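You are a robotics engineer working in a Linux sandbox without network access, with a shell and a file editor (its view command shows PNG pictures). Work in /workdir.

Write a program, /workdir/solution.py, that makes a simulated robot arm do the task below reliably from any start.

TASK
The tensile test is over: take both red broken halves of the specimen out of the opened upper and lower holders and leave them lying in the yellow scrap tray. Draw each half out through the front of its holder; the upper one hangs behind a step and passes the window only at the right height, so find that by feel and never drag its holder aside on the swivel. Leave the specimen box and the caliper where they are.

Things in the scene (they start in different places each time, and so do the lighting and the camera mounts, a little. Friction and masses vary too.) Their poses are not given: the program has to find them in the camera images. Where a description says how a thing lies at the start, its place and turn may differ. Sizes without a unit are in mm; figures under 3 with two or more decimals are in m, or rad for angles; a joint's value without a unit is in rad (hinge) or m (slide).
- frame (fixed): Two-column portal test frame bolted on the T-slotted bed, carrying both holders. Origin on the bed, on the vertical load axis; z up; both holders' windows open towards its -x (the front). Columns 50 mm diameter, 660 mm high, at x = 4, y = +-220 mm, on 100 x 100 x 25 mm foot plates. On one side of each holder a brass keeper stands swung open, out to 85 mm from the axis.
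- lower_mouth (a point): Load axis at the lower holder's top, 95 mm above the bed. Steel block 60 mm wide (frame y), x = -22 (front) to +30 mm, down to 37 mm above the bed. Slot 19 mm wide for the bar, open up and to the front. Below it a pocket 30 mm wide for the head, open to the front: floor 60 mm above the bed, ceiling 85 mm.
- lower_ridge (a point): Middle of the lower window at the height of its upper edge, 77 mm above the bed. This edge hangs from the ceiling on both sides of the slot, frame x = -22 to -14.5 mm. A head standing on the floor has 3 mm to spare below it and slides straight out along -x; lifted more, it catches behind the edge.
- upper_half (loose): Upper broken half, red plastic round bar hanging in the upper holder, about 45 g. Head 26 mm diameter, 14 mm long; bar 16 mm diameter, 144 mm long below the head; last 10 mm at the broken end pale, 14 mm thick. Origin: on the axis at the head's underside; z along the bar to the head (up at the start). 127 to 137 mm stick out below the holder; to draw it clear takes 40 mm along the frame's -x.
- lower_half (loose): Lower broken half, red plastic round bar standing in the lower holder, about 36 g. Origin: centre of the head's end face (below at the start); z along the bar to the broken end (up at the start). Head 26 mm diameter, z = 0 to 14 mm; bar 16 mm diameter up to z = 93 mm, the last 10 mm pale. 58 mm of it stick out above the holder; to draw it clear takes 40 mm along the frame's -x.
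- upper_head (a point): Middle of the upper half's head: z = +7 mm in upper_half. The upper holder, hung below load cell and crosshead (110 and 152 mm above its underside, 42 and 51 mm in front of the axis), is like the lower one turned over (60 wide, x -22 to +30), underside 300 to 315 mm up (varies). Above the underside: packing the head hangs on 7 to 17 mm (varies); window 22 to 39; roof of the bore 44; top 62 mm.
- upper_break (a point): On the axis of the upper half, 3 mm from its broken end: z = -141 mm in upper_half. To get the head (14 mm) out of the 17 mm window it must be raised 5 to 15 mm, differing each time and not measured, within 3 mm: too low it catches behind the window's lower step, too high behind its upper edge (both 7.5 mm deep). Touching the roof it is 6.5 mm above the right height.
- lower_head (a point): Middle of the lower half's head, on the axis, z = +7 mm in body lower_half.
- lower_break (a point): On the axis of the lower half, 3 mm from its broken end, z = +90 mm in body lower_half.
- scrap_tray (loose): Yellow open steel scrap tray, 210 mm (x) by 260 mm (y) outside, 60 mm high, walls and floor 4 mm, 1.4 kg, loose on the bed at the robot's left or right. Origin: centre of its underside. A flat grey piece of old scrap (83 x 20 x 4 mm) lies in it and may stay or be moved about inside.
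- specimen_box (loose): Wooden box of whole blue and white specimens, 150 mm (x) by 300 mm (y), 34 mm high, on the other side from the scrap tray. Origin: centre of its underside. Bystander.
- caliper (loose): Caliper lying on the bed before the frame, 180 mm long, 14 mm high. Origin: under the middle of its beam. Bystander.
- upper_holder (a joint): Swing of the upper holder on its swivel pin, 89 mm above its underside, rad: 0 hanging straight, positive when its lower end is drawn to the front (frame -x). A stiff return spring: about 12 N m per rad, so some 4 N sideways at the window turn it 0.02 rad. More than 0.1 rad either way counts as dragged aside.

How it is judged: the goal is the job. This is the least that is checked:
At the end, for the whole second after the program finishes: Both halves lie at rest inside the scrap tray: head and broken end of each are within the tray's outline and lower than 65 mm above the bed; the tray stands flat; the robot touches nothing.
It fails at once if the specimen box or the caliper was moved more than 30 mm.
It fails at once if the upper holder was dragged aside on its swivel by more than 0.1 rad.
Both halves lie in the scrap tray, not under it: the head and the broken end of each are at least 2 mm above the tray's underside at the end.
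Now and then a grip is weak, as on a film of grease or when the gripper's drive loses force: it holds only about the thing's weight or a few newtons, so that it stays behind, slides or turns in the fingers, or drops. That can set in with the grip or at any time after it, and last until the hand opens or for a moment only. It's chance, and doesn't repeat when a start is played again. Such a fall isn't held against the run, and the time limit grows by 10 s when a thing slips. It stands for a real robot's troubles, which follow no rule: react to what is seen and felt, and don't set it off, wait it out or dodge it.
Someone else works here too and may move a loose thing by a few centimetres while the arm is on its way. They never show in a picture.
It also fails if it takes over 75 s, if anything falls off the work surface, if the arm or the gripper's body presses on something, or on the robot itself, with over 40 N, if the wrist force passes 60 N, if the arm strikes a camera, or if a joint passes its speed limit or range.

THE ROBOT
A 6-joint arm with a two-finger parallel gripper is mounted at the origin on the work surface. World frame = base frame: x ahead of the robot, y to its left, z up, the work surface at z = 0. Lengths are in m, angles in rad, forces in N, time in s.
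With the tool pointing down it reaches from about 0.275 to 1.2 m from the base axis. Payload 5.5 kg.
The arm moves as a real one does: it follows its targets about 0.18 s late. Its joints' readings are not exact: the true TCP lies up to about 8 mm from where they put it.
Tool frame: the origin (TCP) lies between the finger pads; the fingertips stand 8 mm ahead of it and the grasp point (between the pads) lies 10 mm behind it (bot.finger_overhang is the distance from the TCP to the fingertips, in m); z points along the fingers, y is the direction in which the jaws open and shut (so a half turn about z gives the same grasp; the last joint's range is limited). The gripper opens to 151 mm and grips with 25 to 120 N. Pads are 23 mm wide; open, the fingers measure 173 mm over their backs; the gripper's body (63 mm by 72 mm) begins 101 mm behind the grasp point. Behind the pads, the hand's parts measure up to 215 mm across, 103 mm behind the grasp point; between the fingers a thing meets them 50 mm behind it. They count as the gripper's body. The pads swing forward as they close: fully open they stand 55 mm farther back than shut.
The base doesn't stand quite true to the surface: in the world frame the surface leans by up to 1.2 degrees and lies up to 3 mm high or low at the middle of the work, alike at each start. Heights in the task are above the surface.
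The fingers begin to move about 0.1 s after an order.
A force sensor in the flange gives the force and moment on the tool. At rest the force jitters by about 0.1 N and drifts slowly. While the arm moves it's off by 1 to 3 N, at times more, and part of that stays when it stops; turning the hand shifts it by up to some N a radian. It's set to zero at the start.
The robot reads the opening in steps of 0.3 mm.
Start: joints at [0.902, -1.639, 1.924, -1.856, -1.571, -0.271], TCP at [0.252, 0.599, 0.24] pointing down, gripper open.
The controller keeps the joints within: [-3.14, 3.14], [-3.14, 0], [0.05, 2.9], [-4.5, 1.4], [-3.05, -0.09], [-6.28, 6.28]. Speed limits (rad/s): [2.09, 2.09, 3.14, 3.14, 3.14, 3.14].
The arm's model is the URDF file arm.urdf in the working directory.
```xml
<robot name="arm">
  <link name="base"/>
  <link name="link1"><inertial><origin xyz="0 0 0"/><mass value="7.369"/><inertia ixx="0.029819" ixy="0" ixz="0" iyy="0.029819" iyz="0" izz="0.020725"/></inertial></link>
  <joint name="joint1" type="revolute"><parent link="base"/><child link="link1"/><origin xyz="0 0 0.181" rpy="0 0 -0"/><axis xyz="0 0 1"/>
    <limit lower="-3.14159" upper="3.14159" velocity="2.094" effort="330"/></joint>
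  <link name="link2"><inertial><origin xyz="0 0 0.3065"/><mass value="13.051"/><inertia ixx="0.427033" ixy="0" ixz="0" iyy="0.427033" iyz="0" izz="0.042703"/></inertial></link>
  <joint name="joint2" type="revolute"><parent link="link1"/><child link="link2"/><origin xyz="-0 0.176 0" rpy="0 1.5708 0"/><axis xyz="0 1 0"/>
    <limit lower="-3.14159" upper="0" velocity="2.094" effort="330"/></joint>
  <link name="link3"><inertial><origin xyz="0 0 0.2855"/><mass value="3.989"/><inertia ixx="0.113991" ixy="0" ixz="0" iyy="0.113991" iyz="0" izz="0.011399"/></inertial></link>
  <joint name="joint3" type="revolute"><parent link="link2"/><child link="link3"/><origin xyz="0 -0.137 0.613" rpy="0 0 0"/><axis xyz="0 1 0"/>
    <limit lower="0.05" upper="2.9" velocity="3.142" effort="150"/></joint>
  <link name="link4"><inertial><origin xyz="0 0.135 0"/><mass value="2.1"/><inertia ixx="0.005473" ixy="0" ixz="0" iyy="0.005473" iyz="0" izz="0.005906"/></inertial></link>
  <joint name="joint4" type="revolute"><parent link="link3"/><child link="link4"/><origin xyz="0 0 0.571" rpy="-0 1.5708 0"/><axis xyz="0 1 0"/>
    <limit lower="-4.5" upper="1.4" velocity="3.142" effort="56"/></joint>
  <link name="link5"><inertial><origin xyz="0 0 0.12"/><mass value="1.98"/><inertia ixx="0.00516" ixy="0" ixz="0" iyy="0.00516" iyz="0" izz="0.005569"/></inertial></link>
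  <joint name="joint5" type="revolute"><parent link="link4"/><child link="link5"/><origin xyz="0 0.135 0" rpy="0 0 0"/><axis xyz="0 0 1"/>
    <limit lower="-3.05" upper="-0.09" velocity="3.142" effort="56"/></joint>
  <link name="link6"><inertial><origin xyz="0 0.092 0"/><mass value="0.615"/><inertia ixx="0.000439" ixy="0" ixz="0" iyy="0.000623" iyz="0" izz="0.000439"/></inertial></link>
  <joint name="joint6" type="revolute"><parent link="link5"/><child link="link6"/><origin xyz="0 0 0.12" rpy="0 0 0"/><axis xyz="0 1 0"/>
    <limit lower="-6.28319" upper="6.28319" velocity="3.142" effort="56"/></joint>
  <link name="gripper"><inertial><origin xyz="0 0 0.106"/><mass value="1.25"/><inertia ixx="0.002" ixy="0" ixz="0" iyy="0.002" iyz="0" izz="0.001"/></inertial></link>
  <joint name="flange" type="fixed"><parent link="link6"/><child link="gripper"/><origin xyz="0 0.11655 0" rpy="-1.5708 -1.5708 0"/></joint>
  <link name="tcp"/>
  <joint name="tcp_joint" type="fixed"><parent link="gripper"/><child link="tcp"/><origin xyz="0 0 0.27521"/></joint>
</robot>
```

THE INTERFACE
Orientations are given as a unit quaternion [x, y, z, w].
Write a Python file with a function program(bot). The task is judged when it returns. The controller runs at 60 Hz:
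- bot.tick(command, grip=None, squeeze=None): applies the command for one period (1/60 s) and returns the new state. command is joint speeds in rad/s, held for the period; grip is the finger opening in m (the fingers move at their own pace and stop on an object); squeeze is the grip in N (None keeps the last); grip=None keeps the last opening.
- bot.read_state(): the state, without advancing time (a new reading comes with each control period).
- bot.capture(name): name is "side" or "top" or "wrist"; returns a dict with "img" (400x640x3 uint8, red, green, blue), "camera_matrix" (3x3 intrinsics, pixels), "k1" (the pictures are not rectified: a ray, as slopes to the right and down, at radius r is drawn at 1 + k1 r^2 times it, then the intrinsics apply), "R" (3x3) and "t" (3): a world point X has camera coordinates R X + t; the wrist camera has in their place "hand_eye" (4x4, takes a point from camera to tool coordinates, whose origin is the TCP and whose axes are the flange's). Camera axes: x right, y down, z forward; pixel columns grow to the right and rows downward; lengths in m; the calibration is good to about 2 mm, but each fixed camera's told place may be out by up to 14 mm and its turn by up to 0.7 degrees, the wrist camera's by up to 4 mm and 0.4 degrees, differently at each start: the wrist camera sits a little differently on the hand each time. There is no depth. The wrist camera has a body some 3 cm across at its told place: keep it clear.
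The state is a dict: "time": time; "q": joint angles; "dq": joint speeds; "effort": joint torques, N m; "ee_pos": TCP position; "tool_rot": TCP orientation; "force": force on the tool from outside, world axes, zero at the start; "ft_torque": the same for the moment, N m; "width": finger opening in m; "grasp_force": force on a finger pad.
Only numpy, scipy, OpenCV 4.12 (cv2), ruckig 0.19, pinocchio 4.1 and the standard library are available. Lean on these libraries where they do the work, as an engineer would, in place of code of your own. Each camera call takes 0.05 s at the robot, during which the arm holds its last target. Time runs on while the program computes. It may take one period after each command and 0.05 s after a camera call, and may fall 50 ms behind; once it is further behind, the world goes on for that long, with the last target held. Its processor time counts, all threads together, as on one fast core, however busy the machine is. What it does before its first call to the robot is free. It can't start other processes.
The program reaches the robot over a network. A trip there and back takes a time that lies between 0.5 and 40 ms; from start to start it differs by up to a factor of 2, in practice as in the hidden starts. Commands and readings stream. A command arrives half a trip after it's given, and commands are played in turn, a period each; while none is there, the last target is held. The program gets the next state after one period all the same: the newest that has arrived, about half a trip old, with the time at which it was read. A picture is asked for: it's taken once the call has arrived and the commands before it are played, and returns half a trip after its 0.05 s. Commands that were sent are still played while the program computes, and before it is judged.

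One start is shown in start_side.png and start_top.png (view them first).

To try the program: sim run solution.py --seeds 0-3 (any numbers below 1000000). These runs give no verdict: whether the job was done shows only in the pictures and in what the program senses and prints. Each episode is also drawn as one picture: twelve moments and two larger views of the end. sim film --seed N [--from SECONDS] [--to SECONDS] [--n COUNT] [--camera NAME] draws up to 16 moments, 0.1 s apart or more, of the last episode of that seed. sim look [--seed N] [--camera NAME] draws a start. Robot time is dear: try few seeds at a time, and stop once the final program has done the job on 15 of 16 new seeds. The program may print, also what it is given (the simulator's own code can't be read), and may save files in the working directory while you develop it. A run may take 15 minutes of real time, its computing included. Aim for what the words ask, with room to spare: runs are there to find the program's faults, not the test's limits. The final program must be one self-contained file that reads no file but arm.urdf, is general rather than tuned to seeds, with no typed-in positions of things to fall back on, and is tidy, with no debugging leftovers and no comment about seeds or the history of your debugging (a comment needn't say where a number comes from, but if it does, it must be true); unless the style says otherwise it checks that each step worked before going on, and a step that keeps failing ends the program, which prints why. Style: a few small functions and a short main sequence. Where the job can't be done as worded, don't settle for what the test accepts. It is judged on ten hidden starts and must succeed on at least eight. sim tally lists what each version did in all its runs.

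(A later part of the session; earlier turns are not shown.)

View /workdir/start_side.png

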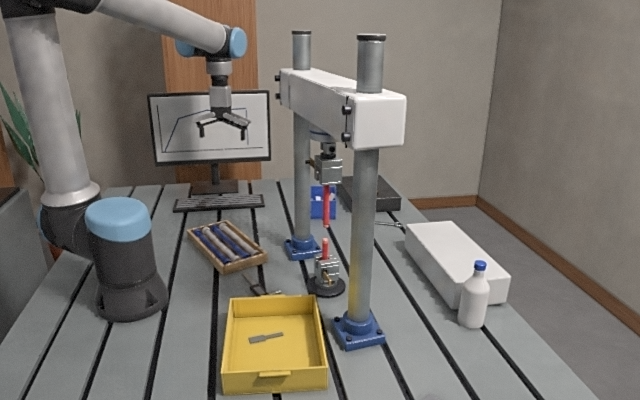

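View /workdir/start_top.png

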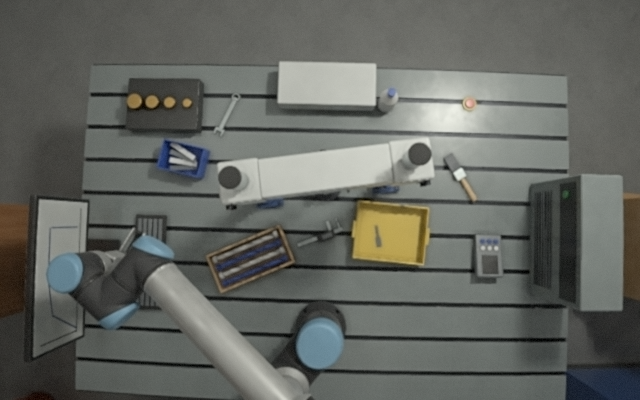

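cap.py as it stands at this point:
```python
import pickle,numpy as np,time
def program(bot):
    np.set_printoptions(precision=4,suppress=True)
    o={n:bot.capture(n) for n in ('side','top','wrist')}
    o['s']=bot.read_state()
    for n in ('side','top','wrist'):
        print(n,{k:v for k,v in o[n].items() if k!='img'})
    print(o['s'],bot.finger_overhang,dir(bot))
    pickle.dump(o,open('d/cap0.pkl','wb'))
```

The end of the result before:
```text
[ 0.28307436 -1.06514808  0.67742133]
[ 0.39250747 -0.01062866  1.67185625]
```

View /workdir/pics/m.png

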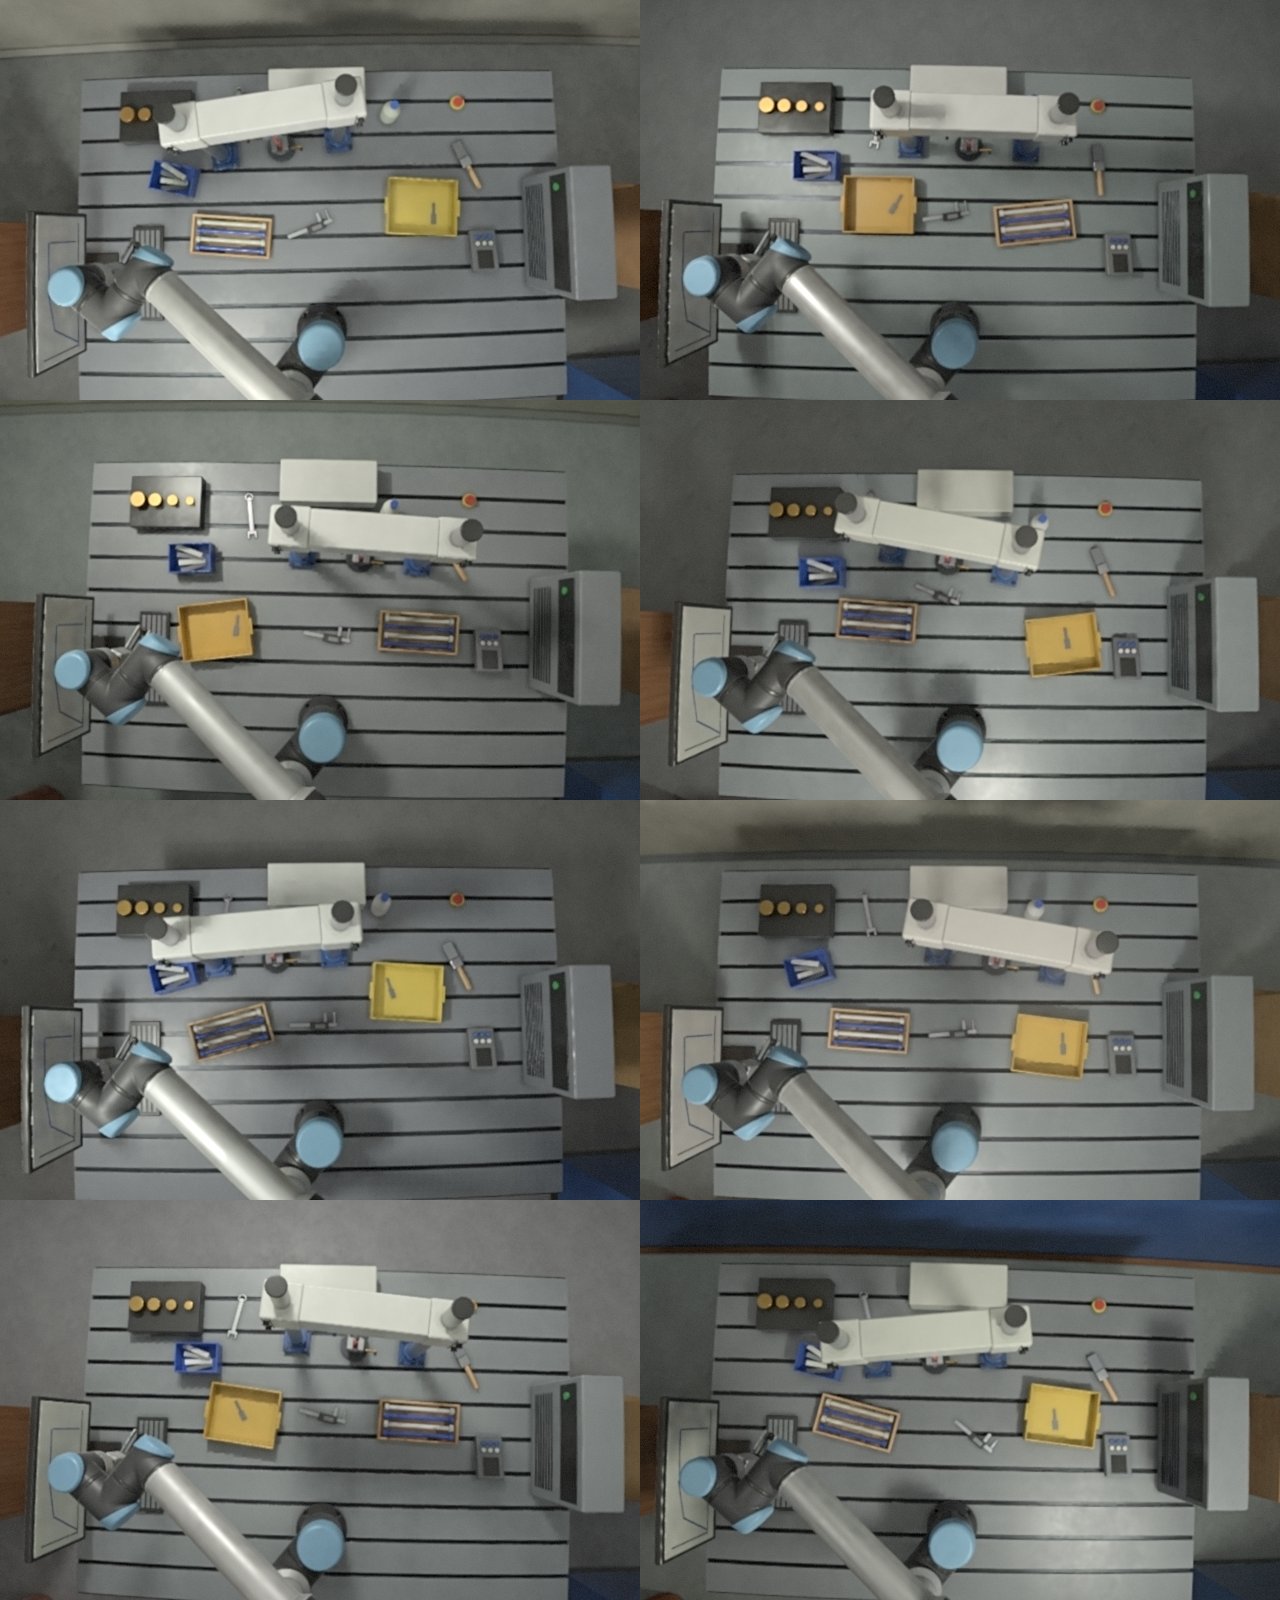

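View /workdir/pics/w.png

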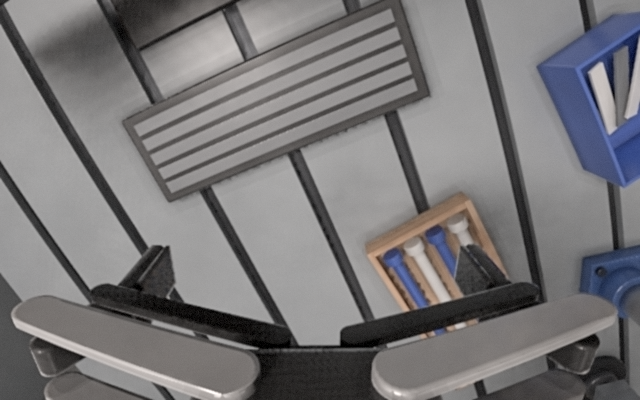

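```bash
cd /workdir; cat > kin.py <<'E'
import numpy as np, pinocchio as pin
from scipy.spatial.transform import Rotation as Ro
M=pin.buildModelFromUrdf('arm.urdf');D=M.createData();T=M.getFrameId('tcp')
def fk(q):
    pin.framesForwardKinematics(M,D,q);return D.oMf[T].copy()
def ik(p,R,q):
    q=q.copy()
    for i in range(200):
        X=fk(q);e=np.r_[p-X.translation,pin.log3(R@X.rotation.T)]
        if np.linalg.norm(e)<1e-6:return q
        J=pin.computeFrameJacobian(M,D,q,T,pin.LOCAL_WORLD_ALIGNED)
        d=J.T@np.linalg.solve(J@J.T+1e-5*np.eye(6),e);q+=d*min(1,.2/abs(d).max())
    return None
def rot(yaw,p):
    z=[np.cos(p),0,-np.sin(p)];x=[np.sin(p),0,np.cos(p)]
    return Ro.from_euler('z',yaw).as_matrix()@np.array([x,np.cross(z,x),z]).T
C=[('base',0,(0,0,0),(0,0,.05),.095),('sh',1,(0,0,-.13),(0,0,.03),.078),('ua0',2,(0,-.13,0),(0,.03,0),.078),('ua',2,(0,0,0),(0,0,.6),.06),('el',3,(0,.015,0),(0,.145,0),.058),('fa',3,(0,0,.01),(0,0,.57),.043),('w1',4,(0,-.03,0),(0,.13,0),.046),('w2',5,(0,0,-.03),(0,0,.13),.046),('w3',5,(0,-.01,.12),(0,.066,.12),.046),('g',6,(0,.1,0),(0,.28,0),.046)]
def clear(q):
    fk(q);P=[np.linspace(D.oMi[j].act(np.array(a,float)),D.oMi[j].act(np.array(b,float)),30) for n,j,a,b,r in C]
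    o=[]
    for i in range(4):
        for k in range(5 if i<2 else 6,len(C)):
            o.append((round(np.linalg.norm(P[i][:,None]-P[k],axis=2).min()-C[i][4]-C[k][4],3),C[i][0],C[k][0]))
    return min(o)
q0=np.array([0.902,-1.639,1.924,-1.856,-1.571,-0.271])
if __name__=='__main__':
  np.set_printoptions(precision=2,suppress=True)
  print(fk(q0))
  for x in (.42,.47,.54,.62,.7):
    for z in (.13,.24):
      for p in (25,35,45,55):
        r=[]
        for y,yaw in ((0,0),(.12,0),(.1,-.15),(-.1,.15)):
            q=ik(np.array([x,y,z]),rot(yaw,np.radians(p)),np.array([-.4,-1.7,2.4,-3,-1.57,-.4]))
            r.append(None if q is None else (float(clear(q)[0]),)+clear(q)[1:]+(round(float(q[2]),2),))
            if y==0:qq=q
        print(x,z,p,qq,r)
E
python3 kin.py
```

```text
  R =
   0.387384    0.921918 0.000284913
   0.921918   -0.387384 2.63229e-05
0.000134638 0.000252469          -1
  p = 0.251862 0.599188 0.240296

0.42 0.13 25 None [None, None, None, None]
0.42 0.13 35 None [None, None, (-0.072, 'sh', 'w1', 3.03), (-0.014, 'ua0', 'g', 2.7)]
0.42 0.13 45 None [None, (-0.005, 'sh', 'w1', 2.9), (-0.01, 'sh', 'w1', 2.91), (0.017, 'ua0', 'g', 2.69)]
0.42 0.13 55 [-1.1  -2.88  2.75 -1.75 -1.03 -1.01] [(0.065, 'ua0', 'g', 2.75), (0.056, 'sh', 'w1', 2.79), (0.059, 'sh', 'w1', 2.79), (0.085, 'ua0', 'g', 2.68)]
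0.42 0.24 25 None [None, None, None, None]
0.42 0.24 35 None [None, None, (0.034, 'sh', 'w1', 2.83), (0.059, 'ua', 'g', 2.5)]
0.42 0.24 45 None [None, (0.104, 'sh', 'w1', 2.71), (0.099, 'sh', 'w1', 2.72), (0.084, 'ua0', 'g', 2.5)]
0.42 0.24 55 [-1.1  -2.81  2.56 -1.63 -1.03 -1.01] [(0.123, 'ua0', 'g', 2.56), (0.159, 'ua', 'w2', 2.6), (0.159, 'ua', 'w2', 2.6), (0.134, 'ua0', 'g', 2.49)]
0.47 0.13 25 None [None, None, None, (-0.035, 'ua0', 'g', 2.8)]
0.47 0.13 35 None [None, (-0.074, 'sh', 'w1', 3.03), (-0.062, 'ua0', 'w2', 3.0), (0.025, 'ua0', 'g', 2.77)]
0.47 0.13 45 [-1.12 -2.91  2.84 -1.91 -0.88 -0.97] [(0.027, 'sh', 'w1', 2.84), (0.004, 'sh', 'w1', 2.89), (0.011, 'ua0', 'w2', 2.87), (0.079, 'sh', 'w1', 2.75)]
0.47 0.13 55 [-0.79 -2.48  2.76 -2.32 -1.15 -0.69] [(0.074, 'sh', 'w1', 2.76), (0.079, 'ua', 'w2', 2.76), (0.084, 'ua', 'w2', 2.75), (0.118, 'sh', 'w1', 2.69)]
0.47 0.24 25 None [None, None, (-0.033, 'ua0', 'w2', 2.95), (0.056, 'ua0', 'g', 2.6)]
0.47 0.24 35 None [None, (0.036, 'sh', 'w1', 2.83), (0.041, 'sh', 'w1', 2.82), (0.097, 'ua0', 'g', 2.58)]
0.47 0.24 45 [-1.12 -2.85  2.65 -1.78 -0.88 -0.97] [(0.135, 'ua0', 'g', 2.65), (0.107, 'sh', 'w1', 2.7), (0.11, 'ua', 'w2', 2.7), (0.148, 'ua0', 'g', 2.56)]
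0.47 0.24 55 [-0.79 -2.54  2.58 -2.06 -1.15 -0.69] [(0.174, 'ua', 'w2', 2.58), (0.17, 'ua', 'w2', 2.58), (0.172, 'ua', 'w2', 2.57), (0.203, 'ua0', 'g', 2.5)]
0.54 0.13 25 [-1.23 -1.54  3.2  -3.86 -0.55 -0.86] [(-0.099, 'ua', 'w2', 3.2), (-0.053, 'ua', 'w3', 3.02), (-0.015, 'ua0', 'w2', 2.95), (-0.012, 'sh', 'w1', 2.92)]
0.54 0.13 35 [-0.92 -2.23  2.98 -3.04 -0.86 -0.64] [(-0.046, 'sh', 'w1', 2.98), (-0.019, 'ua0', 'w2', 2.93), (0.004, 'ua0', 'w2', 2.89), (0.025, 'sh', 'w1', 2.85)]
0.54 0.13 45 [-0.72 -2.18  2.84 -2.87 -1.08 -0.56] [(0.032, 'ua0', 'w2', 2.84), (0.049, 'ua0', 'w2', 2.8), (0.06, 'ua0', 'w2', 2.78), (0.081, 'ua', 'w2', 2.75)]
0.54 0.13 55 [-0.58 -2.11  2.7  -2.68 -1.25 -0.5 ] [(0.109, 'ua', 'w2', 2.7), (0.122, 'ua', 'w2', 2.67), (0.127, 'ua', 'w2', 2.66), (0.139, 'ua', 'w2', 2.64)]
0.54 0.24 25 [-1.23 -2.97  2.88 -2.12 -0.55 -0.86] [(0.005, 'sh', 'w1', 2.88), (-0.011, 'ua0', 'w2', 2.91), (0.014, 'ua0', 'w2', 2.87), (0.092, 'sh', 'w1', 2.73)]
0.54 0.24 35 [-0.92 -2.56  2.79 -2.51 -0.86 -0.64] [(0.056, 'sh', 'w1', 2.79), (0.062, 'ua0', 'w2', 2.78), (0.075, 'ua0', 'w2', 2.76), (0.124, 'sh', 'w1', 2.68)]
0.54 0.24 45 [-0.72 -2.39  2.66 -2.49 -1.08 -0.56] [(0.127, 'ua', 'w2', 2.66), (0.134, 'ua', 'w2', 2.65), (0.141, 'ua', 'w2', 2.64), (0.169, 'ua', 'w2', 2.58)]
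0.54 0.24 55 [-0.58 -2.26  2.53 -2.37 -1.25 -0.5 ] [(0.191, 'ua', 'w2', 2.53), (0.197, 'ua', 'w2', 2.52), (0.201, 'ua', 'w2', 2.51), (0.218, 'ua', 'w2', 2.48)]
0.62 0.13 25 [-0.72 -1.24  2.92 -4.27 -0.93 -0.35] [(-0.002, 'ua0', 'w2', 2.92), (0.046, 'ua0', 'w2', 2.84), (0.07, 'ua0', 'w2', 2.8), (0.01, 'ua0', 'w2', 2.87)]
0.62 0.13 35 [-0.62 -1.66  2.84 -3.61 -1.07 -0.39] [(0.033, 'ua0', 'w2', 2.84), (0.067, 'ua0', 'w2', 2.78), (0.085, 'ua0', 'w2', 2.75), (0.063, 'ua0', 'w2', 2.78)]
0.62 0.13 45 [-0.53 -1.82  2.72 -3.18 -1.2  -0.39] [(0.099, 'ua0', 'w2', 2.72), (0.12, 'ua0', 'w2', 2.68), (0.131, 'ua0', 'w2', 2.66), (0.126, 'ua', 'w2', 2.67)]
0.62 0.13 55 [-0.46 -1.85  2.59 -2.87 -1.32 -0.38] [(0.166, 'ua', 'w2', 2.59), (0.18, 'ua', 'w2', 2.56), (0.185, 'ua', 'w2', 2.55), (0.186, 'ua', 'w2', 2.54)]
0.62 0.24 25 [-0.72 -1.92  2.84 -3.5  -0.93 -0.35] [(0.031, 'ua0', 'w2', 2.84), (0.067, 'ua0', 'w2', 2.78), (0.088, 'ua0', 'w2', 2.75), (0.069, 'ua0', 'w2', 2.77)]
0.62 0.24 35 [-0.62 -2.06  2.72 -3.09 -1.07 -0.39] [(0.1, 'ua0', 'w2', 2.72), (0.121, 'ua0', 'w2', 2.68), (0.135, 'ua0', 'w2', 2.66), (0.133, 'ua', 'w2', 2.65)]
0.62 0.24 45 [-0.53 -2.07  2.58 -2.8  -1.2  -0.39] [(0.167, 'ua', 'w2', 2.58), (0.181, 'ua', 'w2', 2.56), (0.188, 'ua', 'w2', 2.54), (0.192, 'ua', 'w2', 2.53)]
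0.62 0.24 55 [-0.46 -2.02  2.45 -2.56 -1.32 -0.38] [(0.23, 'ua', 'w2', 2.45), (0.239, 'ua', 'w2', 2.43), (0.243, 'ua', 'w2', 2.42), (0.248, 'ua', 'w2', 2.4)]
0.7 0.13 25 [-0.53 -1.23  2.74 -4.15 -1.1  -0.24] [(0.103, 'ua0', 'w2', 2.74), (0.134, 'ua0', 'w2', 2.69), (0.152, 'ua0', 'w2', 2.65), (0.114, 'ua0', 'w2', 2.71)]
0.7 0.13 35 [-0.48 -1.48  2.68 -3.67 -1.19 -0.29] [(0.126, 'ua0', 'w2', 2.68), (0.152, 'ua0', 'w2', 2.64), (0.166, 'ua0', 'w2', 2.61), (0.143, 'ua0', 'w2', 2.64)]
0.7 0.13 45 [-0.42 -1.62  2.58 -3.27 -1.28 -0.31] [(0.175, 'ua', 'w2', 2.58), (0.192, 'ua', 'w2', 2.55), (0.2, 'ua', 'w2', 2.53), (0.19, 'ua', 'w2', 2.54)]
0.7 0.13 55 [-0.37 -1.67  2.46 -2.94 -1.36 -0.31] [(0.228, 'ua', 'w2', 2.46), (0.24, 'ua', 'w2', 2.43), (0.244, 'ua', 'w2', 2.42), (0.242, 'ua', 'w2', 2.42)]
0.7 0.24 25 [-0.53 -1.65  2.69 -3.69 -1.1  -0.24] [(0.121, 'ua0', 'w2', 2.69), (0.148, 'ua0', 'w2', 2.65), (0.165, 'ua0', 'w2', 2.62), (0.14, 'ua0', 'w2', 2.65)]
0.7 0.24 35 [-0.48 -1.8   2.59 -3.27 -1.19 -0.29] [(0.169, 'ua', 'w2', 2.59), (0.188, 'ua', 'w2', 2.56), (0.198, 'ua', 'w2', 2.54), (0.186, 'ua', 'w2', 2.55)]
0.7 0.24 45 [-0.42 -1.84  2.47 -2.94 -1.28 -0.31] [(0.222, 'ua', 'w2', 2.47), (0.235, 'ua', 'w2', 2.45), (0.242, 'ua', 'w2', 2.43), (0.238, 'ua', 'w2', 2.43)]
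0.7 0.24 55 [-0.37 -1.83  2.34 -2.66 -1.36 -0.31] [(0.276, 'ua', 'w2', 2.34), (0.285, 'ua', 'w2', 2.32), (0.289, 'ua', 'w2', 2.31), (0.29, 'ua', 'w2', 2.3)]
```

```bash
cd /workdir; cat > cap.py <<'E'
import pickle,numpy as np
def program(bot):
    o={n:bot.capture(n) for n in ('top','side','wrist')}
    k='%06d'%(abs(o['top']['k1'])*1e7%1e6)
    print(k, o['wrist']['hand_eye'][:3].round(4).tolist(), o['wrist']['camera_matrix'][0].round(1))
    pickle.dump(o,open(f'd/top_{k}.pkl','wb'))
E
sim run cap.py --seeds 0-11 | grep -v peaks | grep -v printed
```

```text
seed 0: ran (1.47 s)
    822884 [[0.0002, -0.9339, -0.3577, 0.0979], [1.0, 0.0003, -0.0003, 0.0017], [0.0004, -0.3577, 0.9339, -0.2149]] [363.9   0.  315.6]
seed 1: ran (1.47 s)
    822884 [[0.0002, -0.9339, -0.3577, 0.0979], [1.0, 0.0003, -0.0003, 0.0017], [0.0004, -0.3577, 0.9339, -0.2149]] [363.9   0.  315.6]
seed 2: ran (1.47 s)
    822884 [[0.0002, -0.9339, -0.3577, 0.0979], [1.0, 0.0003, -0.0003, 0.0017], [0.0004, -0.3577, 0.9339, -0.2149]] [363.9   0.  315.6]
seed 3: ran (1.47 s)
    822884 [[0.0002, -0.9339, -0.3577, 0.0979], [1.0, 0.0003, -0.0003, 0.0017], [0.0004, -0.3577, 0.9339, -0.2149]] [363.9   0.  315.6]
seed 4: ran (1.47 s)
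    822884 [[0.0002, -0.9339, -0.3577, 0.0979], [1.0, 0.0003, -0.0003, 0.0017], [0.0004, -0.3577, 0.9339, -0.2149]] [363.9   0.  315.6]
seed 5: ran (1.47 s)
    822884 [[0.0002, -0.9339, -0.3577, 0.0979], [1.0, 0.0003, -0.0003, 0.0017], [0.0004, -0.3577, 0.9339, -0.2149]] [363.9   0.  315.6]
seed 6: ran (1.47 s)
    822884 [[0.0002, -0.9339, -0.3577, 0.0979], [1.0, 0.0003, -0.0003, 0.0017], [0.0004, -0.3577, 0.9339, -0.2149]] [363.9   0.  315.6]
seed 7: ran (1.47 s)
    822884 [[0.0002, -0.9339, -0.3577, 0.0979], [1.0, 0.0003, -0.0003, 0.0017], [0.0004, -0.3577, 0.9339, -0.2149]] [363.9   0.  315.6]
seed 8: ran (1.47 s)
    822884 [[0.0002, -0.9339, -0.3577, 0.0979], [1.0, 0.0003, -0.0003, 0.0017], [0.0004, -0.3577, 0.9339, -0.2149]] [363.9   0.  315.6]
seed 9: ran (1.47 s)
    822884 [[0.0002, -0.9339, -0.3577, 0.0979], [1.0, 0.0003, -0.0003, 0.0017], [0.0004, -0.3577, 0.9339, -0.2149]] [363.9   0.  315.6]
seed 10: ran (1.47 s)
    822884 [[0.0002, -0.9339, -0.3577, 0.0979], [1.0, 0.0003, -0.0003, 0.0017], [0.0004, -0.3577, 0.9339, -0.2149]] [363.9   0.  315.6]
seed 11: ran (1.47 s)
    822884 [[0.0002, -0.9339, -0.3577, 0.0979], [1.0, 0.0003, -0.0003, 0.0017], [0.0004, -0.3577, 0.9339, -0.2149]] [363.9   0.  315.6]
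12 run
```

```bash
cd /workdir; for s in $(seq 0 39); do f=$(sim look --seed $s --camera top | cut -d' ' -f2); mv $f d/top$s.png; done
cat > v1.py <<'E'
import cv2,numpy as np,pickle,time
o=pickle.load(open('d/cap0.pkl','rb'))['top']
def project(c,X):
    P=X@c['R'].T+c['t'];u=P[...,:2]/P[...,2:];u=u*(1+c['k1']*(u**2).sum(-1,keepdims=True));K=c['camera_matrix']
    return u*K[0,0]+K[:2,2]
def plan(c,z,xs,ys):
    X=np.stack(np.broadcast_arrays(xs[:,None],ys[None],z),-1);m=project(c,X).astype('f4')
    return cv2.remap(c['img'],m,None,cv2.INTER_LINEAR)
out=[]
for s in range(40):
    o['img']=cv2.imread(f'd/top{s}.png')[...,::-1].copy()
    xs=np.arange(.4,.9,.003);ys=np.arange(-.5,.5,.003)
    im=plan(o,.665,xs,ys)
    g=cv2.GaussianBlur(np.log(im.max(2).astype('f4')+10),(0,0),.7)
    gx,gy=cv2.Sobel(g,-1,0,1),cv2.Sobel(g,-1,1,0);n=np.hypot(gx,gy)+.3
    i,j=np.mgrid[-12:13,-12:13];r=np.hypot(i,j)+1e-9;w=np.exp(-(r-8.8)**2/2);w/=w.sum()
    sc=cv2.filter2D(gx/n,-1,w*i/r)+cv2.filter2D(gy/n,-1,w*j/r)
    pk=np.argwhere((sc==cv2.dilate(sc,np.ones((9,9))))&(sc>.15))
    P=np.c_[xs[pk[:,0]],ys[pk[:,1]]];v=sc[tuple(pk.T)]
    d=P[:,None]-P;S=(v[:,None]+v)*(abs(np.hypot(d[...,0],d[...,1])-.44)<.015)*(d[...,1]>.38)
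    a,b=np.unravel_index(S.argmax(),S.shape)
    print(s,((P[a]+P[b])/2).round(3),round(np.degrees(np.arctan2(-d[a,b,0],d[a,b,1])),1),np.linalg.norm(d[a,b]).round(3),v[[a,b]].round(2),np.sort(S.ravel())[-2].round(2))
    for k in (a,b):cv2.circle(im,tuple(map(int,pk[k][::-1])),9,(255,0,0),1)
    out.append(im[::-1,::-1,::-1])
cv2.imwrite('pics/m.png',np.vstack([np.hstack(out[i:i+5]) for i in range(0,40,5)]))
E
python3 v1.py
```

View /workdir/pics/m.png

```text
0 [0.553 0.024] -10.9 0.443 [0.69 0.77] 1.04
1 [0.639 0.127] 22.3 0.435 [0.42 0.8 ] 1.09
2 [ 0.684 -0.05 ] -2.8 0.433 [0.75 0.76] 0.97
3 [ 0.627 -0.15 ] -4.3 0.436 [0.73 0.7 ] 1.04
4 [0.589 0.052] 1.6 0.432 [0.28 0.76] 0.98
5 [0.591 0.147] 17.0 0.442 [0.49 0.8 ] 1.2
6 [ 0.622 -0.14 ] -10.2 0.439 [0.78 0.61] 1.06
7 [ 0.688 -0.129] -7.1 0.438 [0.71 0.74] 1.18
8 [0.627 0.078] 4.3 0.436 [0.44 0.73] 1.08
9 [ 0.61 -0.11] 2.4 0.432 [0.78 0.61] 1.18
10 [ 0.582 -0.107] -10.8 0.434 [0.75 0.62] 0.94
11 [ 0.606 -0.005] -7.6 0.43 [0.76 0.73] 1.17
12 [0.576 0.151] 10.6 0.44 [0.43 0.8 ] 1.11
13 [0.606 0.057] -0.4 0.429 [0.5  0.74] 1.14
14 [ 0.604 -0.122] -0.8 0.438 [0.78 0.66] 1.07
15 [ 0.592 -0.018] -16.1 0.434 [0.65 0.7 ] 0.94
16 [ 0.697 -0.011] 3.2 0.433 [0.61 0.75] 0.93
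17 [ 0.678 -0.026] 0.4 0.438 [0.68 0.67] 0.95
18 [0.57  0.082] -5.2 0.428 [0.64 0.78] 1.14
19 [0.564 0.012] 17.4 0.431 [0.69 0.74] 1.09
20 [ 0.592 -0.113] -15.2 0.435 [0.76 0.64] 1.01
21 [ 0.673 -0.02 ] -3.1 0.439 [0.59 0.66] 0.88
22 [0.645 0.025] 18.6 0.443 [0.66 0.79] 1.23
23 [ 0.651 -0.027] -14.1 0.43 [0.66 0.72] 0.99
24 [ 0.534 -0.134] -8.3 0.437 [0.79 0.74] 1.17
25 [0.688 0.021] -0.0 0.429 [0.63 0.69] 0.95
26 [ 0.685 -0.063] 3.2 0.43 [0.75 0.7 ] 0.96
27 [ 0.591 -0.134] -21.6 0.432 [0.76 0.72] 0.97
28 [0.57  0.028] 5.2 0.428 [0.59 0.77] 1.09
29 [ 0.511 -0.009] -3.9 0.436 [0.6  0.81] 1.1
30 [ 0.613 -0.081] -5.4 0.443 [0.57 0.67] 1.05
31 [ 0.624 -0.128] -6.0 0.428 [0.81 0.72] 1.1
32 [0.603 0.132] 9.1 0.435 [0.43 0.79] 1.08
33 [ 0.553 -0.048] -17.3 0.443 [0.72 0.78] 1.04
34 [0.685 0.151] -7.0 0.441 [0.34 0.75] 1.02
35 [ 0.562 -0.047] -1.5 0.444 [0.73 0.72] 1.1
36 [ 0.631 -0.002] 3.9 0.439 [0.71 0.67] 0.92
37 [ 0.598 -0.084] -0.8 0.441 [0.8  0.68] 0.97
38 [ 0.585 -0.162] -14.7 0.437 [0.75 0.69] 0.99
39 [ 0.697 -0.038] -4.0 0.427 [0.65 0.54] 0.84
```

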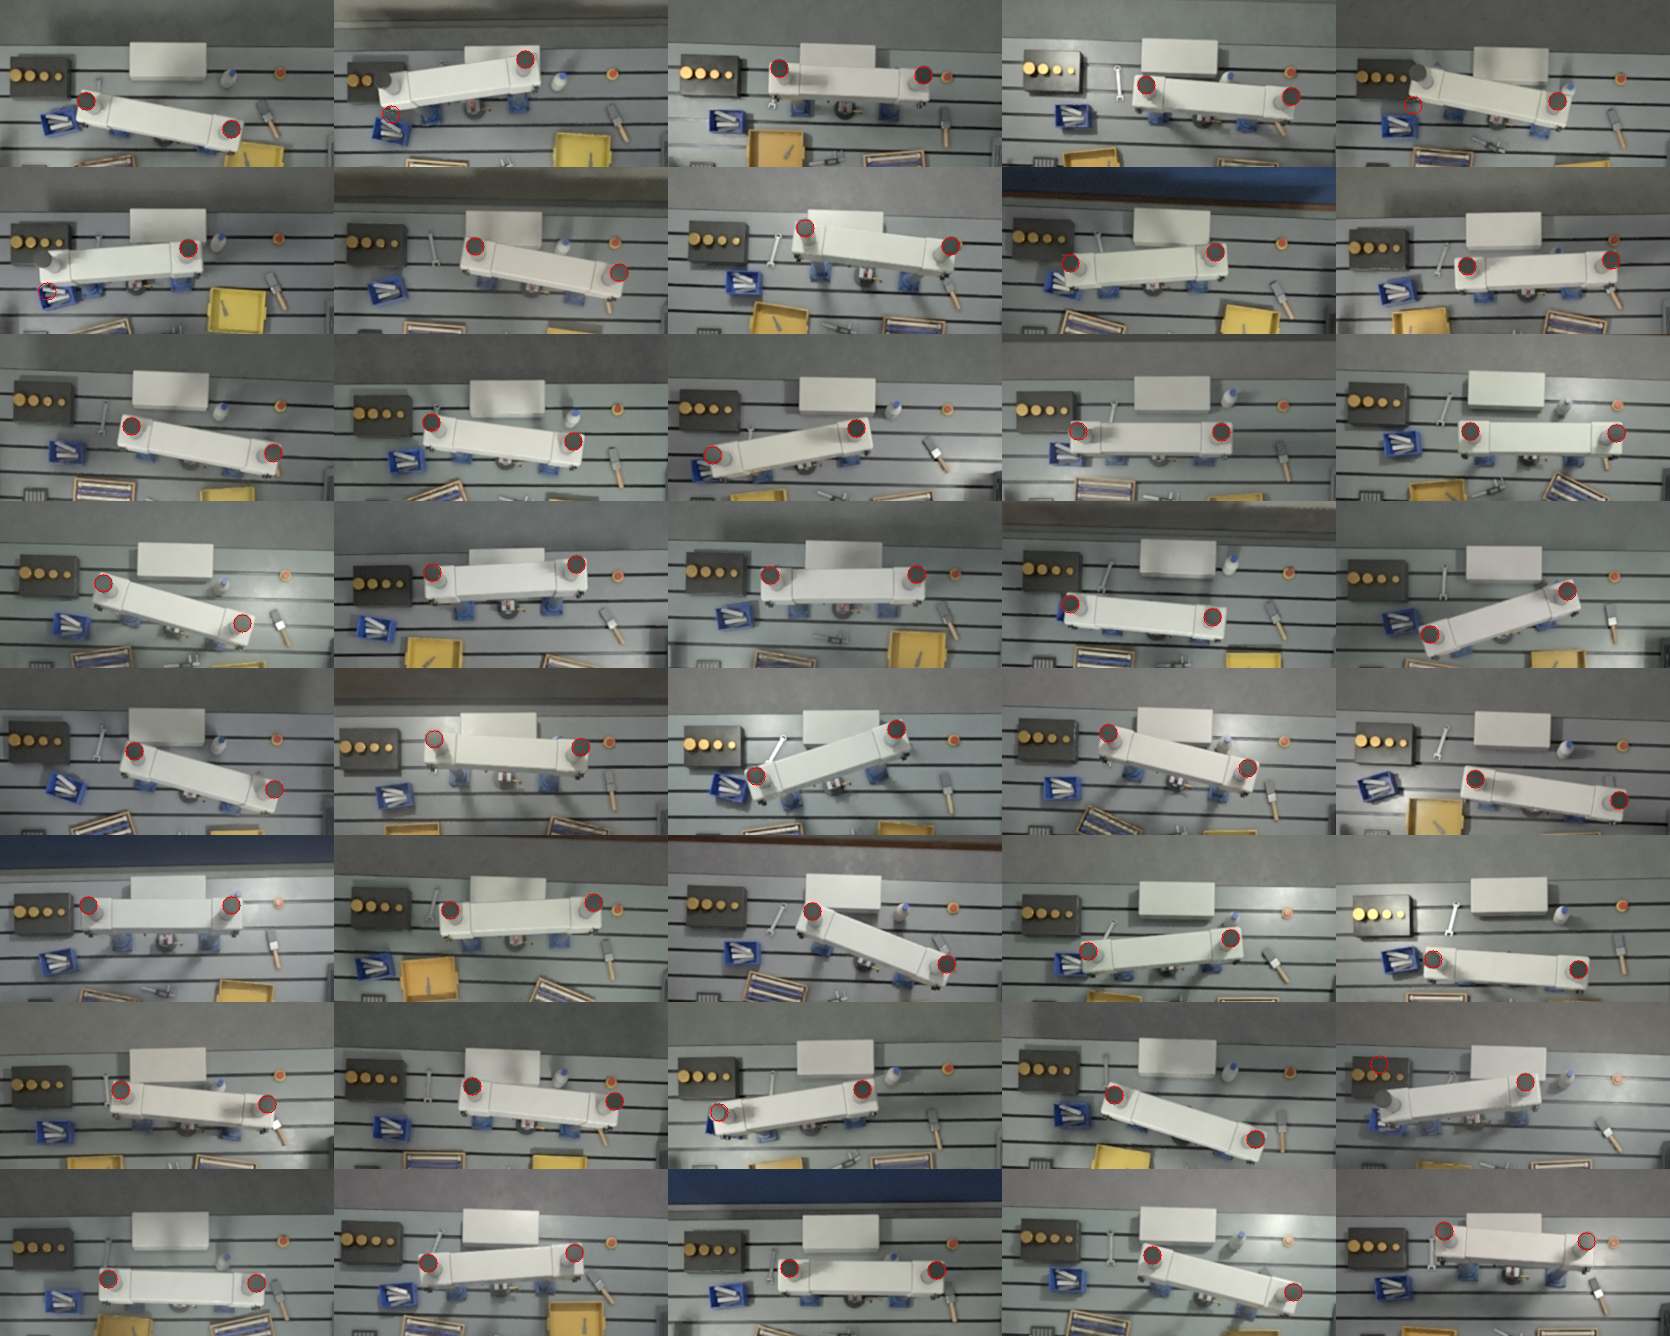

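```bash
cd /workdir; python3 -c "
import pickle
for f in ('cap0','top_822884'):
    o=pickle.load(open(f'd/{f}.pkl','rb'))['top'];print(o['R'],o['t'])
"
cat > base.py <<'E'
"""Take both broken halves out of the tensile test frame and lay them in the scrap tray."""
import itertools

import cv2
import numpy as np
import pinocchio as pin
import ruckig
from scipy.optimize import least_squares
from scipy.spatial.transform import Rotation

cv2.setNumThreads(1)
DT = 1 / 60
UP = np.array([0.0, 0.0, 1.0])
MODEL = pin.buildModelFromUrdf("arm.urdf")
DATA = MODEL.createData()
TCP = MODEL.getFrameId("tcp")
Q_MIN = np.array([-3.14, -3.14, 0.05, -4.5, -3.05, -6.28]) + 0.04
Q_MAX = np.array([3.14, 0.0, 2.9, 1.4, -0.09, 6.28]) - 0.04


class Failure(Exception):
    """A step that cannot be completed."""


def heading(yaw):
    return np.array([np.cos(yaw), np.sin(yaw), 0.0])


def tool_pose(grasp_point, yaw, pitch):
    """Fingers towards `yaw`, `pitch` below level, jaws level, camera on the underside."""
    z = np.cos(pitch) * heading(yaw) - np.sin(pitch) * UP
    y = heading(yaw + np.pi / 2)
    return pin.SE3(np.column_stack([np.cross(y, z), y, z]), grasp_point + 0.010 * z)


def shifted(pose, offset):
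    return pin.SE3(pose.rotation, pose.translation + offset)


def fk(q):
    pin.framesForwardKinematics(MODEL, DATA, q)
    return DATA.oMf[TCP].copy()


def ik_step(pose, q):
    now = fk(q)
    error = np.r_[pose.translation - now.translation, pin.log3(pose.rotation @ now.rotation.T)]
    J = pin.computeFrameJacobian(MODEL, DATA, q, TCP, pin.LOCAL_WORLD_ALIGNED)
    return J.T @ np.linalg.solve(J @ J.T + 1e-6 * np.eye(6), error)


def ik(pose):
    """Elbow-up joint angles for a pose, or None if it is out of comfortable reach."""
    wrist = pose.act(np.array([0, 0, -0.392]))
    radius = np.hypot(*wrist[:2])
    if radius < 0.215:
        return None
    pan = np.arctan2(wrist[1], wrist[0]) - np.arcsin(0.174 / radius)
    spin = pan - np.arctan2(pose.rotation[1, 0], pose.rotation[0, 0])
    q = np.array([pan, -1.9, 2.3, -2.0, -1.57, spin % (2 * np.pi) - 2 * np.pi])
    for _ in range(40):
        step = ik_step(pose, q)
        size = np.abs(step).max()
        if size < 1e-5:
            return q if np.all((q > Q_MIN) & (q < Q_MAX)) else None
        q = q + step * min(1, 0.4 / size)
    return None


class View:
    """A picture with its camera's pose in the world."""

    def __init__(self, shot, tool=None):
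        self.img, self.K, self.k1 = shot["img"], shot["camera_matrix"], shot["k1"]
        if "hand_eye" in shot:
            self.pose = tool * pin.SE3(np.array(shot["hand_eye"]))
        else:
            self.pose = pin.SE3(np.array(shot["R"]), np.array(shot["t"])).inverse()
        self.eye = self.pose.translation

    def project(self, points):
        p = (points - self.eye) @ self.pose.rotation
        u = p[..., :2] / np.maximum(p[..., 2:], 1e-3)
        r2 = np.minimum((u ** 2).sum(-1, keepdims=True), 2.0)
        return u * (1 + self.k1 * r2) * np.diag(self.K)[:2] + self.K[:2, 2]

    def rays(self, pixels):
        pixels = np.asarray(pixels, float).reshape(-1, 1, 2)
        u = cv2.undistortPoints(pixels, self.K, np.array([self.k1, 0, 0, 0]))[:, 0]
        return np.c_[u, np.ones(len(u))] @ self.pose.rotation.T

    def on_level(self, pixels, z):
        rays = self.rays(pixels)
        return self.eye + rays * (z - self.eye[2]) / rays[:, 2:]

    def sample(self, image, points):
        return cv2.remap(image, self.project(points).astype("f4"), None, cv2.INTER_LINEAR)


def grid(xs, ys, z):
    return np.stack(np.broadcast_arrays(xs[:, None], ys[None], z), -1)


def find_frame(top):
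    """Pose of the frame, from its two dark column caps and the white crosshead between them."""
    light = np.log(top.img.min(2).astype("f4") + 10)
    plane = grid(np.arange(0.3, 0.95, 0.003), np.arange(-0.55, 0.55, 0.003), 0.665)
    plan = cv2.GaussianBlur(top.sample(light, plane), (0, 0), 0.7)
    gi, gj = cv2.Sobel(plan, -1, 0, 1), cv2.Sobel(plan, -1, 1, 0)
    edge = np.hypot(gi, gj) + 0.3
    i, j = np.mgrid[-12:13, -12:13]
    r = np.hypot(i, j) + 1e-9
    ring = np.exp(-(r - 8.8) ** 2 / 2)
    ring /= ring.sum() * r
    disc = cv2.filter2D(gi / edge, -1, ring * i) + cv2.filter2D(gj / edge, -1, ring * j)
    peaks = (disc == cv2.dilate(disc, np.ones((9, 9)))) & (disc > 0.15)
    caps, strength = plane[peaks], disc[peaks]
    span = caps[:, None] - caps
    pairs = np.argwhere((abs(np.linalg.norm(span, axis=2) - 0.44) < 0.022) & (span[..., 1] > 0.33))
    beam = grid(np.linspace(-0.035, 0.04, 5), np.linspace(-0.17, 0.17, 18), 0.56)
    best, found = -np.inf, None
    for a, b in pairs:
        yaw = np.arctan2(-span[a, b, 0], span[a, b, 1])
        origin = (caps[a] + caps[b]) / 2 * [1, 1, 0] - 0.004 * heading(yaw)
        frame = pin.SE3(pin.exp3(yaw * UP), origin)
        white = top.sample(light, beam @ frame.rotation.T + origin)
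        score = strength[a] + strength[b] + white.mean() - 3 * white.std()
        if score > best:
            best, found = score, frame
    if found is None:
        raise Failure("the test frame is not to be seen")
    return found
E
cat > v2.py <<'E'
from base import *
import pickle,time
o=pickle.load(open('d/cap0.pkl','rb'))['top'];out=[]
for s in range(40):
    o['img']=cv2.imread(f'd/top{s}.png')[...,::-1].copy();v=View(o)
    t=time.time();F=find_frame(v);t=time.time()-t
    print(s,F.translation.round(3),np.degrees(pin.log3(F.rotation)[2]).round(1),round(t,3))
    for y in(-.22,.22):cv2.circle(v.img,tuple(v.project(F.act(np.array([.004,y,.665]))).round().astype(int).tolist()),12,(255,0,0),1)
    out.append(v.img[60:290,130:500,::-1])
cv2.imwrite('pics/m.png',np.vstack([np.hstack(out[i:i+5]) for i in range(0,40,5)]))
E
python3 v2.py
```

View /workdir/pics/m.png

```text
[[-0.01310421 -0.9998617   0.01024062]
 [-0.99742654  0.01234896 -0.07062431]
 [ 0.07048808 -0.01113974 -0.99745042]] [-0.02260454  0.50970231  1.63980822]
[[ 0.02234771 -0.99970826  0.00916363]
 [-0.99896526 -0.02269238 -0.03941412]
 [ 0.03961056 -0.00827334 -0.99918094]] [-0.03852271  0.47260044  1.68105919]
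0 [0.551 0.025 0.   ] -10.9 0.149
1 [0.688 0.144 0.   ] 7.5 0.134
2 [ 0.68  -0.052  0.   ] -2.4 0.128
3 [ 0.623 -0.149  0.   ] -4.7 0.114
4 [0.634 0.043 0.   ] -11.1 0.086
5 [0.634 0.15  0.   ] 5.2 0.172
6 [ 0.619 -0.138  0.   ] -10.6 0.183
7 [ 0.686 -0.13   0.   ] -7.0 0.181
8 [0.622 0.077 0.   ] 4.4 0.174
9 [ 0.608 -0.109  0.   ] 2.4 0.194
10 [ 0.578 -0.107  0.   ] -10.4 0.153
11 [ 0.601 -0.003  0.   ] -7.6 0.144
12 [0.571 0.15  0.   ] 10.7 0.115
13 [0.602 0.058 0.   ] 0.0 0.125
14 [ 0.599 -0.121  0.   ] -0.8 0.129
15 [ 0.587 -0.016  0.   ] -16.1 0.099
16 [ 0.692 -0.01   0.   ] 3.2 0.117
17 [ 0.673 -0.027  0.   ] 0.4 0.107
18 [0.568 0.083 0.   ] -5.2 0.153
19 [0.56  0.011 0.   ] 17.8 0.152
20 [ 0.589 -0.112  0.   ] -15.7 0.142
21 [ 0.67 -0.02  0.  ] -3.5 0.17
22 [0.641 0.025 0.   ] 18.2 0.145
23 [ 0.647 -0.029  0.   ] -13.7 0.151
24 [ 0.53  -0.132  0.   ] -8.7 0.148
25 [0.683 0.022 0.   ] 0.0 0.149
26 [ 0.682 -0.064  0.   ] 2.8 0.178
27 [ 0.587 -0.133  0.   ] -21.1 0.168
28 [0.565 0.027 0.   ] 5.2 0.137
29 [ 0.506 -0.008  0.   ] -3.9 0.135
30 [ 0.61  -0.082  0.   ] -5.1 0.105
31 [ 0.622 -0.128  0.   ] -6.0 0.108
32 [0.598 0.129 0.   ] 9.1 0.128
33 [ 0.55  -0.048  0.   ] -17.6 0.136
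34 [0.628 0.142 0.   ] 7.7 0.109
35 [ 0.559 -0.046  0.   ] -1.9 0.122
36 [ 0.629 -0.003  0.   ] 3.9 0.111
37 [ 0.595 -0.086  0.   ] -1.2 0.163
38 [ 0.581 -0.161  0.   ] -14.3 0.125
39 [ 0.694 -0.038  0.   ] -4.4 0.114
```

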